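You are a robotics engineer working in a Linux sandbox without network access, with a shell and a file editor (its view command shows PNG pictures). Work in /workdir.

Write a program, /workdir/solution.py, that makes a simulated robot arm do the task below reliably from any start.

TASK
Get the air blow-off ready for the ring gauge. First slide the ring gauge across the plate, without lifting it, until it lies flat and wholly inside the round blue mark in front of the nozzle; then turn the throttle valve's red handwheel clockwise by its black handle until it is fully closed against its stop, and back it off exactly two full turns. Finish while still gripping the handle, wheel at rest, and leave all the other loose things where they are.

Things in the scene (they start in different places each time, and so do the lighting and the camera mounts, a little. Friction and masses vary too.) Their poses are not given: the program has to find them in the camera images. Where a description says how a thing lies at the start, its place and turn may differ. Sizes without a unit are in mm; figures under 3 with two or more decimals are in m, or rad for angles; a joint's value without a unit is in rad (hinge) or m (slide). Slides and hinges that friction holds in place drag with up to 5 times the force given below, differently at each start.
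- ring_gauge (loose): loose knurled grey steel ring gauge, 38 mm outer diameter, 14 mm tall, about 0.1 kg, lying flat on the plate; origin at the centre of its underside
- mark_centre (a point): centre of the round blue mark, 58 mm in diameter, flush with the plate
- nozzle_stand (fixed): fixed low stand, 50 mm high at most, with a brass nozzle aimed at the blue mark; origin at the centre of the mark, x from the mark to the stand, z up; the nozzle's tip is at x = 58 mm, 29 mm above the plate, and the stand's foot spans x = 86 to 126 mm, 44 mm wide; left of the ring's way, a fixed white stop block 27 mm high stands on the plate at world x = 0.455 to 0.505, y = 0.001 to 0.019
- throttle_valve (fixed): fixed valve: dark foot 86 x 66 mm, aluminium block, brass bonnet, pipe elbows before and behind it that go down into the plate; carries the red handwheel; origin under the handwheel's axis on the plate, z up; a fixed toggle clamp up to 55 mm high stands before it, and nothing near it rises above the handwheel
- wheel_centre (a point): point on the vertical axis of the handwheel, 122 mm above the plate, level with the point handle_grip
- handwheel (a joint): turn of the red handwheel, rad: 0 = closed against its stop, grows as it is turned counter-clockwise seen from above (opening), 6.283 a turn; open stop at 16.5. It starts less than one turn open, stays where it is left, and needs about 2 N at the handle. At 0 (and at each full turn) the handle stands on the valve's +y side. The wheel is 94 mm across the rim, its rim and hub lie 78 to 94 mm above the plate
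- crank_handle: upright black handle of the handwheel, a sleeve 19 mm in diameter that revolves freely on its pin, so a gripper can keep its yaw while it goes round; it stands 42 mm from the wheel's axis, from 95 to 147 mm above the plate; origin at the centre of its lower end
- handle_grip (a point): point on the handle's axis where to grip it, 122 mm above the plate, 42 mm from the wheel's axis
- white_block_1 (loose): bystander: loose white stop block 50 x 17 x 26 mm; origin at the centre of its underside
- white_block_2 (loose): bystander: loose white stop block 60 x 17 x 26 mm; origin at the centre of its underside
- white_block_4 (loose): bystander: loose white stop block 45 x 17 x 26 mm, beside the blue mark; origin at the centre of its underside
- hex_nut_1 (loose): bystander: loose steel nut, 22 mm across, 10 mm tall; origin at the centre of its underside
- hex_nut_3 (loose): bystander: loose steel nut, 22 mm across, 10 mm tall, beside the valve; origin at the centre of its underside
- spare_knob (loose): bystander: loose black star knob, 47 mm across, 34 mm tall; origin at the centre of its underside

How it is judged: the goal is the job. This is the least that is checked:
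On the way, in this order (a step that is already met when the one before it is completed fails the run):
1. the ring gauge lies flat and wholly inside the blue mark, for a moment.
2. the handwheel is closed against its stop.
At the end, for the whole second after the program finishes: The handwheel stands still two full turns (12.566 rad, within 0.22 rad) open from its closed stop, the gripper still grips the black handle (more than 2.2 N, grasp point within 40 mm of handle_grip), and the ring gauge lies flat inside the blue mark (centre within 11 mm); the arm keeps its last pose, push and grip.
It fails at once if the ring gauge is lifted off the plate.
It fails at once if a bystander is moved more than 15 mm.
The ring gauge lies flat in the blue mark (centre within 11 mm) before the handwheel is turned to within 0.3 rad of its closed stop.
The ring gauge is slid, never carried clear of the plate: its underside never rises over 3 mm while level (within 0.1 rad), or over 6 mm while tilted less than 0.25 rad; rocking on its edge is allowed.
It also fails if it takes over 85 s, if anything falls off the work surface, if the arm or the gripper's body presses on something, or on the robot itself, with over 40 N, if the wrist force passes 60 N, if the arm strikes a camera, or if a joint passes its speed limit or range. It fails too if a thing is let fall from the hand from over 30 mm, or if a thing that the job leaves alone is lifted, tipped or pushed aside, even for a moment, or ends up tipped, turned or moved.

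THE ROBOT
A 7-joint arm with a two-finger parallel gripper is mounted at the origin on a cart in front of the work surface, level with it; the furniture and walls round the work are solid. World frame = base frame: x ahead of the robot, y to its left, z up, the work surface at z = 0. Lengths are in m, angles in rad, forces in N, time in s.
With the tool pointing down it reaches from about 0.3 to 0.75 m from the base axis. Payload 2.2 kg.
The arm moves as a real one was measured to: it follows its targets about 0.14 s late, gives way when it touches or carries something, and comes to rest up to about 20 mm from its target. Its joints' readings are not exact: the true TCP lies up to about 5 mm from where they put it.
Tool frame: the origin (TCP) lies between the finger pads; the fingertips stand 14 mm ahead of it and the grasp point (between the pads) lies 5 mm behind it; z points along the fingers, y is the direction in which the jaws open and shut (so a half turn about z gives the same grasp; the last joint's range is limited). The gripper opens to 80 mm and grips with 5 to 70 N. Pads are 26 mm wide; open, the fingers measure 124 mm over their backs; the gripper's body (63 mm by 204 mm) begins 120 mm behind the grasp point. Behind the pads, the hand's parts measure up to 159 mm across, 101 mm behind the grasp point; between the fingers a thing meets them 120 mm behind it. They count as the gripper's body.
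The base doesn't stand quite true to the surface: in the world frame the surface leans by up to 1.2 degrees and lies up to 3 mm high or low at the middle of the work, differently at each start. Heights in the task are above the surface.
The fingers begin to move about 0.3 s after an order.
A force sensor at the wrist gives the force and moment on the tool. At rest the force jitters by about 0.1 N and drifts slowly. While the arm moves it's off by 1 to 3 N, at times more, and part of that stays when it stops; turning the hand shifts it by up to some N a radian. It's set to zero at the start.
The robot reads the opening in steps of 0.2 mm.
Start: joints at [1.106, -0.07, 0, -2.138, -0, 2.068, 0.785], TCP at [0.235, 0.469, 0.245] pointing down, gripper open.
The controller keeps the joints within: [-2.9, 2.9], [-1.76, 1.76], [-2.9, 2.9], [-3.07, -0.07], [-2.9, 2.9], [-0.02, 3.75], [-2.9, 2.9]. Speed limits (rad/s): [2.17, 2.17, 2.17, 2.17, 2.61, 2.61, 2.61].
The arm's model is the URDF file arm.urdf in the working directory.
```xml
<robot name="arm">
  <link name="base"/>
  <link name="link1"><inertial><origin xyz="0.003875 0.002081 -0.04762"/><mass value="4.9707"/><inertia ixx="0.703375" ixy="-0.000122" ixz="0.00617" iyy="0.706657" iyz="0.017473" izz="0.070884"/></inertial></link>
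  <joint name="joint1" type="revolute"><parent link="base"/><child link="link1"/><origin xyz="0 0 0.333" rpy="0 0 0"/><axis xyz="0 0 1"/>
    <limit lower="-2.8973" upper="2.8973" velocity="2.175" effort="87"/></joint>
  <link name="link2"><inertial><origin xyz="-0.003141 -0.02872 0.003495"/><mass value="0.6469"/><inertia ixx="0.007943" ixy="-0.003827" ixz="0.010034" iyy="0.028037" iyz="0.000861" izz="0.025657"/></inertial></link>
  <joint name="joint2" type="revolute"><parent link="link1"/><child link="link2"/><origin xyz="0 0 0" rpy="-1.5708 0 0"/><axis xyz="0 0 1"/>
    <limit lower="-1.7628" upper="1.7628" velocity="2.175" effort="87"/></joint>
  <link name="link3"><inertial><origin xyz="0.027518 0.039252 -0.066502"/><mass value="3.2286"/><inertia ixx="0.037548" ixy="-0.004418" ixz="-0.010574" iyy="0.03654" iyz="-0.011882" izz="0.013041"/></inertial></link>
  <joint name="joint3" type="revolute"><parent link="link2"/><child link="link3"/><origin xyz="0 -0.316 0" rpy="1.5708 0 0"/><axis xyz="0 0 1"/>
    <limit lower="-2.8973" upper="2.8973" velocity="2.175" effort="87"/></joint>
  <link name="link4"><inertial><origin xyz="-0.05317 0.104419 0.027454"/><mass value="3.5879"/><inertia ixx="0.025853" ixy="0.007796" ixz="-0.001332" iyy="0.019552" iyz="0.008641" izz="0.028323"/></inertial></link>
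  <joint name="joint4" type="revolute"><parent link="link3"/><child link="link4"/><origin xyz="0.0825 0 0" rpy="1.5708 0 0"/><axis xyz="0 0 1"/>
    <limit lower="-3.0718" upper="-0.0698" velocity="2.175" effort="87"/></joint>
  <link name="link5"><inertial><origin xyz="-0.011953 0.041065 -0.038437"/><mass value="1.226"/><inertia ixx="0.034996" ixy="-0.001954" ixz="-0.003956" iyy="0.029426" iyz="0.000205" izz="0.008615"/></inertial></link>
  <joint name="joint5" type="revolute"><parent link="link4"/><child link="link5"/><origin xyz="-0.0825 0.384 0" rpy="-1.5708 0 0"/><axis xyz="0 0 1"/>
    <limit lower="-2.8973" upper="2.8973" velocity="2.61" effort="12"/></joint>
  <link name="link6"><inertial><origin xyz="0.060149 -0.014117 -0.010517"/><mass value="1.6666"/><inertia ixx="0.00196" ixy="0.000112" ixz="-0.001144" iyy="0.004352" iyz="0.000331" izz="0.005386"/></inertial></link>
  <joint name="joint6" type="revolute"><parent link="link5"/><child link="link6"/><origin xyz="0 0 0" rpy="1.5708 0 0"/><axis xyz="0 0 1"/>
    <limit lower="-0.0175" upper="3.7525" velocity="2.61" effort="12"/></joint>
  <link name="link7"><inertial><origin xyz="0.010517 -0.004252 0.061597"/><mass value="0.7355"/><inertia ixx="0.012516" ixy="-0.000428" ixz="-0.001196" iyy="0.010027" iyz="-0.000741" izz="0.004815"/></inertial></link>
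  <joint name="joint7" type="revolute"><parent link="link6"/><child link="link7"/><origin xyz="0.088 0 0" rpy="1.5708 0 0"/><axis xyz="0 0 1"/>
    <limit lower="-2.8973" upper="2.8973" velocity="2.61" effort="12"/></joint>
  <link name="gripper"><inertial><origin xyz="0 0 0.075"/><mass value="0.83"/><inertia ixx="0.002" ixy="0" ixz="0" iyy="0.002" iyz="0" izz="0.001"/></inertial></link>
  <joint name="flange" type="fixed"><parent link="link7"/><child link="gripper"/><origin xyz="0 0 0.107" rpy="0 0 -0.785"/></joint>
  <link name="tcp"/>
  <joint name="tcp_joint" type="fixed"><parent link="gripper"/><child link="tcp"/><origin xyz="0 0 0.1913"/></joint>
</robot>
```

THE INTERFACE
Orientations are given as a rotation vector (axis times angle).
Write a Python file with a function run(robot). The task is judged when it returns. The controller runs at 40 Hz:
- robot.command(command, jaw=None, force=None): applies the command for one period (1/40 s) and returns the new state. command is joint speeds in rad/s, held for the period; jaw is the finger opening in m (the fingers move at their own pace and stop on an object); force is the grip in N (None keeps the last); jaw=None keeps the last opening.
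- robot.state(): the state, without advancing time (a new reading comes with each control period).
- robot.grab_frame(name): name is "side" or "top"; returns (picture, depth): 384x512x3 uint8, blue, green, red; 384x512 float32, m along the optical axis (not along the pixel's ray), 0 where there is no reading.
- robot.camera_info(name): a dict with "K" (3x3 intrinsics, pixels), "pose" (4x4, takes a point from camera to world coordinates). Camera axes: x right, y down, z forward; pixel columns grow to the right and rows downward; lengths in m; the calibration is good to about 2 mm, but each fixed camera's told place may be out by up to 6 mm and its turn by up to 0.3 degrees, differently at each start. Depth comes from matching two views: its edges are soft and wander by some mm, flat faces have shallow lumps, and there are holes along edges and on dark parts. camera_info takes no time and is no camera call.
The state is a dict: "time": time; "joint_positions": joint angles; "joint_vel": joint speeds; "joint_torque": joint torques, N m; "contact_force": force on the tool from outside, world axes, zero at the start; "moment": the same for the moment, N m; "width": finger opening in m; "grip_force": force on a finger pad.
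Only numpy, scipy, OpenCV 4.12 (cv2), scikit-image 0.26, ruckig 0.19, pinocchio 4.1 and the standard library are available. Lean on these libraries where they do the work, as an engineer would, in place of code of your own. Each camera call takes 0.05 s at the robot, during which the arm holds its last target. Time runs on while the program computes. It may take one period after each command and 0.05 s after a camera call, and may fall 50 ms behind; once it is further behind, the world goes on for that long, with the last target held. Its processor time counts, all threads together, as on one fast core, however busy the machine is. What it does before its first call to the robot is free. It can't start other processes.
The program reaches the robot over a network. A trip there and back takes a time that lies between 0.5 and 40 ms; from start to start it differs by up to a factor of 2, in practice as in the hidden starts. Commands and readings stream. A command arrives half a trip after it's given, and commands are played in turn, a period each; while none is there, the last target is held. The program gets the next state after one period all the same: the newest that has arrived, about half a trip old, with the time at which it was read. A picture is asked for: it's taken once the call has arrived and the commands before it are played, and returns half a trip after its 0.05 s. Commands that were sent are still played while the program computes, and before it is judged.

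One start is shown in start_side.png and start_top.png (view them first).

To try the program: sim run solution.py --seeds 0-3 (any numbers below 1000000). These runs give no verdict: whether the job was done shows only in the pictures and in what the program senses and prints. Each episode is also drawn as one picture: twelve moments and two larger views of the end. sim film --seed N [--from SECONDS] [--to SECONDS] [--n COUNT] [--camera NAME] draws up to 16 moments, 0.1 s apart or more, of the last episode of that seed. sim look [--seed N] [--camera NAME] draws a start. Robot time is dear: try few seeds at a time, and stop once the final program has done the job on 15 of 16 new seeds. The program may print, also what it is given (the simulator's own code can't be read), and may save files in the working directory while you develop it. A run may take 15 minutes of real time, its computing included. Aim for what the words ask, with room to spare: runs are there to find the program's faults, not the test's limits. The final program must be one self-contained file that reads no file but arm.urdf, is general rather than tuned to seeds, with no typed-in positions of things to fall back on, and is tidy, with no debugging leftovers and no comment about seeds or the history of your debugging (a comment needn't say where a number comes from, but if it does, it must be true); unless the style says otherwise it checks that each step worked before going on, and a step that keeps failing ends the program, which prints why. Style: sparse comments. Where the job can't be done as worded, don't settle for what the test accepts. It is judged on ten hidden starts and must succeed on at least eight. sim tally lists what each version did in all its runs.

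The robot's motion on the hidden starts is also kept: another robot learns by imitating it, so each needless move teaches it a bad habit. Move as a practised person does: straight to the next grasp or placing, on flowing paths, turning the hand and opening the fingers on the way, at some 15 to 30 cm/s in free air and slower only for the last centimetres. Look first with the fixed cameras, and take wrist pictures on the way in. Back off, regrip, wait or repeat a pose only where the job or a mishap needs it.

View /workdir/start_side.png

View /workdir/start_top.png

```bash
cd /workdir; ls -la; sim --help; sim run --help; sim look --help; nproc; python3 -V
```

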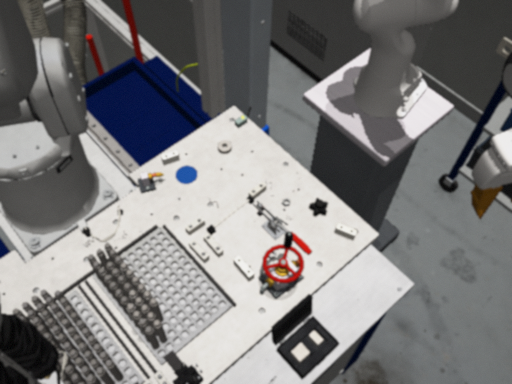

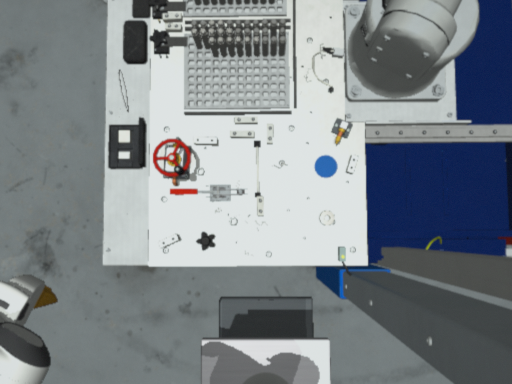

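```text
total 560
drwxr-xr-x  3 agent agent   4096 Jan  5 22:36 .
drwxr-xr-x 23 root  root    4096 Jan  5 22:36 ..
-rw-r--r--  1 agent agent   3568 Jan  1  1970 arm.urdf
drwxr-xr-x  2 agent agent   4096 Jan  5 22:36 pics
-rw-r--r--  1 agent agent 310932 Jan  1  1970 start_side.png
-rw-r--r--  1 agent agent 244417 Jan  1  1970 start_top.png
usage: sim [-h] {run,look,film,tally} ...

positional arguments:
  {run,look,film,tally}

options:
  -h, --help            show this help message and exit
usage: sim run [-h] [--seeds SEEDS] [--film] program

positional arguments:
  program

options:
  -h, --help     show this help message and exit
  --seeds SEEDS
  --film
usage: sim look [-h] [--seed SEED] [--camera CAMERA]

options:
  -h, --help       show this help message and exit
  --seed SEED
  --camera CAMERA
4
Python 3.13.15
```

```bash
cd /workdir; mkdir -p data; cat > grab.py <<'E'
import numpy as np, pickle, time, os
def run(robot):
    d={}
    for n in ("top","side"):
        d[n]=dict(info=robot.camera_info(n),frames=[robot.grab_frame(n) for _ in range(2)])
    d['state']=robot.state()
    fn='data/g_%d.pkl'%time.time_ns()
    pickle.dump(d,open(fn,'wb'))
    print(fn,d['top']['info'],d['side']['info'],d['state'])
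E
sim run grab.py --seeds 0-7; ls data pics
```

```text
seed 0: ran (1.64 s)
  peaks (forces smoothed over 0.04 s; joint_speed as a share of its limit): {'wrist_N': 0.02, 'joint_speed': 0.0}
  printed:
    data/g_1799188744450570454.pkl {'K': array([[564.02966312,   0.        , 252.2760809 ],
           [  0.        , 564.02966312, 184.99534636],
           [  0.        ,   0.        ,   1.        ]]), 'pose': array([[ 0.0026787 , -0.99734551,  0.07276508,  0.43890105],
           [-0.99995147, -0.00198164,  0.00965014,  0.01411581],
           [-0.00948033, -0.0727874 , -0.99730242,  1.41159487],
           [ 0.        ,  0.        ,  0.        ,  1.        ]])} {'K': array([[554.77210608,   0.        , 248.98031081],
           [  0.        , 554.77210608, 185.80003797],
           [  0.        ,   0.        ,   1.        ]]), 'pose': array([[-0.77923904,  0.52215865, -0.34660766,  0.97017748],
           [ 0.62672221,  0.65134373, -0.42775064,  0.56078211],
           [ 0.00240703, -0.55054672, -0.83480088,  1.20204612],
           [ 0.        ,  0.        ,  0.        ,  1.        ]])} {'time': 0.325, 'joint_positions': array([ 1.10600131e+00, -7.01252561e-02,  2.21270804e-06, -2.13902838e+00,
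           -1.94511968e-06,  2.06780270e+00,  7.84999581e-01]), 'joint_vel': array([-0.00216159,  0.00169647, -0.00033928,  0.0005064 ,  0.00105381,
            0.00170007,  0.00242621]), 'joint_torque': array([ -0.15353601, -28.13834991,  -0.21742087,  22.74651083,
             0.53910784,   2.43598635,  -0.06115851]), 'contact_force': array([-0.04786512,  0.16470261,  0.07425826]), 'moment': array([-0.00296017,  0.00066787, -0.00421971]), 'grip_force': 0.0, 'width': 0.080472}
seed 1: ran (1.63 s)
  peaks (forces smoothed over 0.04 s; joint_speed as a share of its limit): {'wrist_N': 0.02, 'joint_speed': 0.0}
  printed:
    data/g_1799188744490643755.pkl {'K': array([[564.02966312,   0.        , 252.2760809 ],
           [  0.        , 564.02966312, 184.99534636],
           [  0.        ,   0.        ,   1.        ]]), 'pose': array([[-0.01919126, -0.99930379,  0.03199434,  0.46145323],
           [-0.99979075,  0.0189543 , -0.00769331,  0.02067706],
           [ 0.00708152, -0.03213529, -0.99945844,  1.40538372],
           [ 0.        ,  0.        ,  0.        ,  1.        ]])} {'K': array([[554.77210608,   0.        , 248.98031081],
           [  0.        , 554.77210608, 185.80003797],
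           [  0.        ,   0.        ,   1.        ]]), 'pose': array([[-0.77380178,  0.51930833, -0.36269776,  1.00742953],
           [ 0.63338632,  0.64090527, -0.43366139,  0.5804518 ],
           [ 0.00725094, -0.56529576, -0.82485643,  1.20794141],
           [ 0.        ,  0.        ,  0.        ,  1.        ]])} {'time': 0.3167, 'joint_positions': array([ 1.10600335e+00, -7.01373778e-02, -8.40134889e-07, -2.13903454e+00,
           -2.76395663e-06,  2.06779245e+00,  7.84999506e-01]), 'joint_vel': array([ 0.00341787, -0.00106818, -0.00107035, -0.0017216 , -0.0002843 ,
           -0.00135006,  0.00253977]), 'joint_torque': array([ -0.41441   , -27.64767158,  -0.50085262,  22.88516457,
             0.54596537,   2.44527314,  -0.06395461]), 'contact_force': array([-0.02763645,  0.00497578,  0.08171456]), 'moment': array([ 0.0047183 , -0.00523425, -0.00270876]), 'grip_force': 0.0, 'width': 0.080472}
seed 2: ran (1.6 s)
  peaks (forces smoothed over 0.04 s; joint_speed as a share of its limit): {'wrist_N': 0.02, 'joint_speed': 0.0}
  printed:
    data/g_1799188744522574807.pkl {'K': array([[564.02966312,   0.        , 252.2760809 ],
           [  0.        , 564.02966312, 184.99534636],
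           [  0.        ,   0.        ,   1.        ]]), 'pose': array([[-0.02936117, -0.996828  ,  0.07397201,  0.4194187 ],
           [-0.99939061,  0.03067299,  0.01666049, -0.00826621],
           [-0.01887659, -0.07343776, -0.99712114,  1.4320703 ],
           [ 0.        ,  0.        ,  0.        ,  1.        ]])} {'K': array([[554.77210608,   0.        , 248.98031081],
           [  0.        , 554.77210608, 185.80003797],
           [  0.        ,   0.        ,   1.        ]]), 'pose': array([[-0.76058424,  0.55269781, -0.34064167,  0.98814356],
           [ 0.64922148,  0.64358482, -0.40535177,  0.55719499],
           [-0.00480523, -0.52945605, -0.84832376,  1.2203534 ],
           [ 0.        ,  0.        ,  0.        ,  1.        ]])} {'time': 0.2917, 'joint_positions': array([ 1.10600004e+00, -7.01233522e-02, -3.52354760e-06, -2.13902174e+00,
           -1.08246750e-06,  2.06780383e+00,  7.85000389e-01]), 'joint_vel': array([ 0.00394195, -0.00225365,  0.00193527, -0.00104043,  0.00056988,
            0.00018198,  0.00182345]), 'joint_torque': array([ -0.081987  , -28.24687075,  -0.15026764,  22.72063843,
             0.54794198,   2.42066458,  -0.08152878]), 'contact_force': array([0.11692452, 0.20813281, 0.16480744]), 'moment': array([ 0.00590019, -0.00069061, -0.0003693 ]), 'grip_force': 0.0, 'width': 0.080472}
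seed 3: ran (1.59 s)
  peaks (forces smoothed over 0.04 s; joint_speed as a share of its limit): {'wrist_N': 0.03, 'joint_speed': 0.0}
  printed:
    data/g_1799188744586245902.pkl {'K': array([[564.02966312,   0.        , 252.2760809 ],
           [  0.        , 564.02966312, 184.99534636],
           [  0.        ,   0.        ,   1.        ]]), 'pose': array([[-0.01238798, -0.99701857,  0.07616101,  0.41139912],
           [-0.99988101,  0.01305174,  0.00822359,  0.00297684],
           [-0.00919311, -0.07605007, -0.99706162,  1.42372611],
           [ 0.        ,  0.        ,  0.        ,  1.        ]])} {'K': array([[554.77210608,   0.        , 248.98031081],
           [  0.        , 554.77210608, 185.80003797],
           [  0.        ,   0.        ,   1.        ]]), 'pose': array([[-7.91604373e-01,  5.22708148e-01, -3.16447007e-01,
             9.45292544e-01],
           [ 6.11032940e-01,  6.76223562e-01, -4.11534251e-01,
             5.64628612e-01],
           [-1.12338355e-03, -5.19131858e-01, -8.54693426e-01,
             1.21777583e+00],
           [ 0.00000000e+00,  0.00000000e+00,  0.00000000e+00,
             1.00000000e+00]])} {'time': 0.2833, 'joint_positions': array([ 1.10599288e+00, -7.01250938e-02, -4.60794685e-05, -2.13902136e+00,
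           -2.05773792e-07,  2.06780345e+00,  7.85001805e-01]), 'joint_vel': array([ 1.12978896e-03, -1.57285500e-03,  3.51975074e-04, -1.23323139e-05,
            2.17549958e-03, -1.27299013e-04, -9.72294165e-04]), 'joint_torque': array([  0.42746944, -28.25960277,   0.39291177,  22.71122871,
             0.55803965,   2.40914763,  -0.06019212]), 'contact_force': array([-0.12992154, -0.17913834, -0.14757026]), 'moment': array([-0.00057694,  0.00243878,  0.00231578]), 'grip_force': 0.0, 'width': 0.080472}
seed 4: ran (1.58 s)
  peaks (forces smoothed over 0.04 s; joint_speed as a share of its limit): {'wrist_N': 0.03, 'joint_speed': 0.0}
  printed:
    data/g_1799188750763697783.pkl {'K': array([[564.02966312,   0.        , 252.2760809 ],
           [  0.        , 564.02966312, 184.99534636],
           [  0.        ,   0.        ,   1.        ]]), 'pose': array([[-0.03280903, -0.9974438 ,  0.06347785,  0.45685478],
           [-0.99941073,  0.03210012, -0.01215597,  0.02229353],
           [ 0.01008725, -0.06383927, -0.99790921,  1.40473144],
           [ 0.        ,  0.        ,  0.        ,  1.        ]])} {'K': array([[554.77210608,   0.        , 248.98031081],
           [  0.        , 554.77210608, 185.80003797],
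           [  0.        ,   0.        ,   1.        ]]), 'pose': array([[-0.81374019,  0.46932192, -0.34287582,  0.99064431],
           [ 0.58068098,  0.68205341, -0.44453655,  0.58468131],
           [ 0.02522887, -0.56083873, -0.82754059,  1.2126818 ],
           [ 0.        ,  0.        ,  0.        ,  1.        ]])} {'time': 0.275, 'joint_positions': array([ 1.10600073e+00, -7.01401985e-02, -6.29848308e-07, -2.13903469e+00,
            1.23574084e-06,  2.06779456e+00,  7.84999251e-01]), 'joint_vel': array([-0.00089228, -0.00063379,  0.00037051, -0.00171327, -0.00066723,
            0.00244525,  0.00206467]), 'joint_torque': array([ -0.26458395, -27.6502466 ,  -0.34844725,  22.86703066,
             0.53766656,   2.46098004,  -0.07458109]), 'contact_force': array([ 0.01320503, -0.05915241, -0.13239319]), 'moment': array([ 0.00052188, -0.00136513,  0.0023574 ]), 'grip_force': 0.0, 'width': 0.080472}
seed 5: ran (1.61 s)
  peaks (forces smoothed over 0.04 s; joint_speed as a share of its limit): {'wrist_N': 0.02, 'joint_speed': 0.0}
  printed:
    data/g_1799188750395671850.pkl {'K': array([[564.02966312,   0.        , 252.2760809 ],
           [  0.        , 564.02966312, 184.99534636],
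           [  0.        ,   0.        ,   1.        ]]), 'pose': array([[-0.01986235, -0.99652825,  0.08085132,  0.41533144],
           [-0.99969271,  0.02099472,  0.01317951, -0.00705399],
           [-0.01483121, -0.0805647 , -0.99663903,  1.42996874],
           [ 0.        ,  0.        ,  0.        ,  1.        ]])} {'K': array([[554.77210608,   0.        , 248.98031081],
           [  0.        , 554.77210608, 185.80003797],
           [  0.        ,   0.        ,   1.        ]]), 'pose': array([[-0.73729552,  0.56967558, -0.36313227,  0.99874712],
           [ 0.67556857,  0.62296297, -0.39436562,  0.54819061],
           [ 0.0015575 , -0.53608476, -0.84416273,  1.21076842],
           [ 0.        ,  0.        ,  0.        ,  1.        ]])} {'time': 0.3, 'joint_positions': array([ 1.10600073e+00, -7.01246751e-02,  3.29681067e-06, -2.13902484e+00,
           -3.54118414e-07,  2.06780200e+00,  7.84997719e-01]), 'joint_vel': array([ 0.00102302, -0.00272792,  0.00319088,  0.00113611, -0.00152186,
            0.00028484, -0.00249721]), 'joint_torque': array([ -0.19744354, -28.27739134,  -0.30257842,  22.71595319,
             0.55474274,   2.40385331,  -0.07018313]), 'contact_force': array([ 0.1151421 , -0.01227187, -0.02781355]), 'moment': array([-0.00373751,  0.00314901, -0.00166134]), 'grip_force': 0.0, 'width': 0.080472}
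seed 6: ran (1.61 s)
  peaks (forces smoothed over 0.04 s; joint_speed as a share of its limit): {'wrist_N': 0.02, 'joint_speed': 0.0}
  printed:
    data/g_1799188750444624231.pkl {'K': array([[564.02966312,   0.        , 252.2760809 ],
           [  0.        , 564.02966312, 184.99534636],
           [  0.        ,   0.        ,   1.        ]]), 'pose': array([[ 0.02380273, -0.99827944,  0.05358723,  0.44301694],
           [-0.99969401, -0.02340704,  0.00799957, -0.00618113],
           [-0.00673149, -0.05376125, -0.99853113,  1.43546101],
           [ 0.        ,  0.        ,  0.        ,  1.        ]])} {'K': array([[554.77210608,   0.        , 248.98031081],
           [  0.        , 554.77210608, 185.80003797],
           [  0.        ,   0.        ,   1.        ]]), 'pose': array([[-0.76615121,  0.53817451, -0.35125563,  0.9899572 ],
           [ 0.64254775,  0.6517061 , -0.40300316,  0.56483781],
           [ 0.01202941, -0.53445987, -0.84510824,  1.21538807],
           [ 0.        ,  0.        ,  0.        ,  1.        ]])} {'time': 0.3, 'joint_positions': array([ 1.10599923e+00, -7.01326610e-02,  5.33186480e-07, -2.13903217e+00,
           -1.59423602e-06,  2.06779571e+00,  7.84999195e-01]), 'joint_vel': array([-0.00121259, -0.00102269, -0.00190187,  0.00220571, -0.00276274,
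           -0.0009719 ,  0.00080107]), 'joint_torque': array([ -0.39607818, -27.78856013,  -0.50815514,  22.8374953 ,
             0.56065862,   2.45002438,  -0.06667057]), 'contact_force': array([-0.32206649, -0.46868968, -0.03567421]), 'moment': array([-0.00305174,  0.00166138,  0.00354291]), 'grip_force': 0.0, 'width': 0.080472}
seed 7: ran (1.62 s)
  peaks (forces smoothed over 0.04 s; joint_speed as a share of its limit): {'wrist_N': 0.02, 'joint_speed': 0.0}
  printed:
    data/g_1799188751019601783.pkl {'K': array([[564.02966312,   0.        , 252.2760809 ],
           [  0.        , 564.02966312, 184.99534636],
           [  0.        ,   0.        ,   1.        ]]), 'pose': array([[-0.01596018, -0.99780525,  0.06426472,  0.42637457],
           [-0.99982101,  0.01527329, -0.01116556,  0.00530412],
           [ 0.01015952, -0.06443143, -0.99787042,  1.40164163],
           [ 0.        ,  0.        ,  0.        ,  1.        ]])} {'K': array([[554.77210608,   0.        , 248.98031081],
           [  0.        , 554.77210608, 185.80003797],
           [  0.        ,   0.        ,   1.        ]]), 'pose': array([[-0.78472734,  0.51798139, -0.34043836,  0.96036439],
           [ 0.61966597,  0.66864183, -0.41101362,  0.5357081 ],
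           [ 0.01473392, -0.53349169, -0.84567696,  1.20179996],
           [ 0.        ,  0.        ,  0.        ,  1.        ]])} {'time': 0.3083, 'joint_positions': array([ 1.10600013e+00, -7.01234196e-02, -7.15567789e-06, -2.13901996e+00,
            9.18448565e-09,  2.06779937e+00,  7.85000870e-01]), 'joint_vel': array([-0.00121288, -0.00086986, -0.00109933, -0.00109675, -0.00193458,
           -0.00064521, -0.00299397]), 'joint_torque': array([  0.03447757, -28.37917295,  -0.02878491,  22.68374671,
             0.5615836 ,   2.40312623,  -0.06867919]), 'contact_force': array([-0.04712034, -0.10593341, -0.16028481]), 'moment': array([ 0.00067636, -0.00195899, -0.00066511]), 'grip_force': 0.0, 'width': 0.080472}
8 run
data:
g_1799188744450570454.pkl
g_1799188744490643755.pkl
g_1799188744522574807.pkl
g_1799188744586245902.pkl
g_1799188750395671850.pkl
g_1799188750444624231.pkl
g_1799188750763697783.pkl
g_1799188751019601783.pkl

pics:
```

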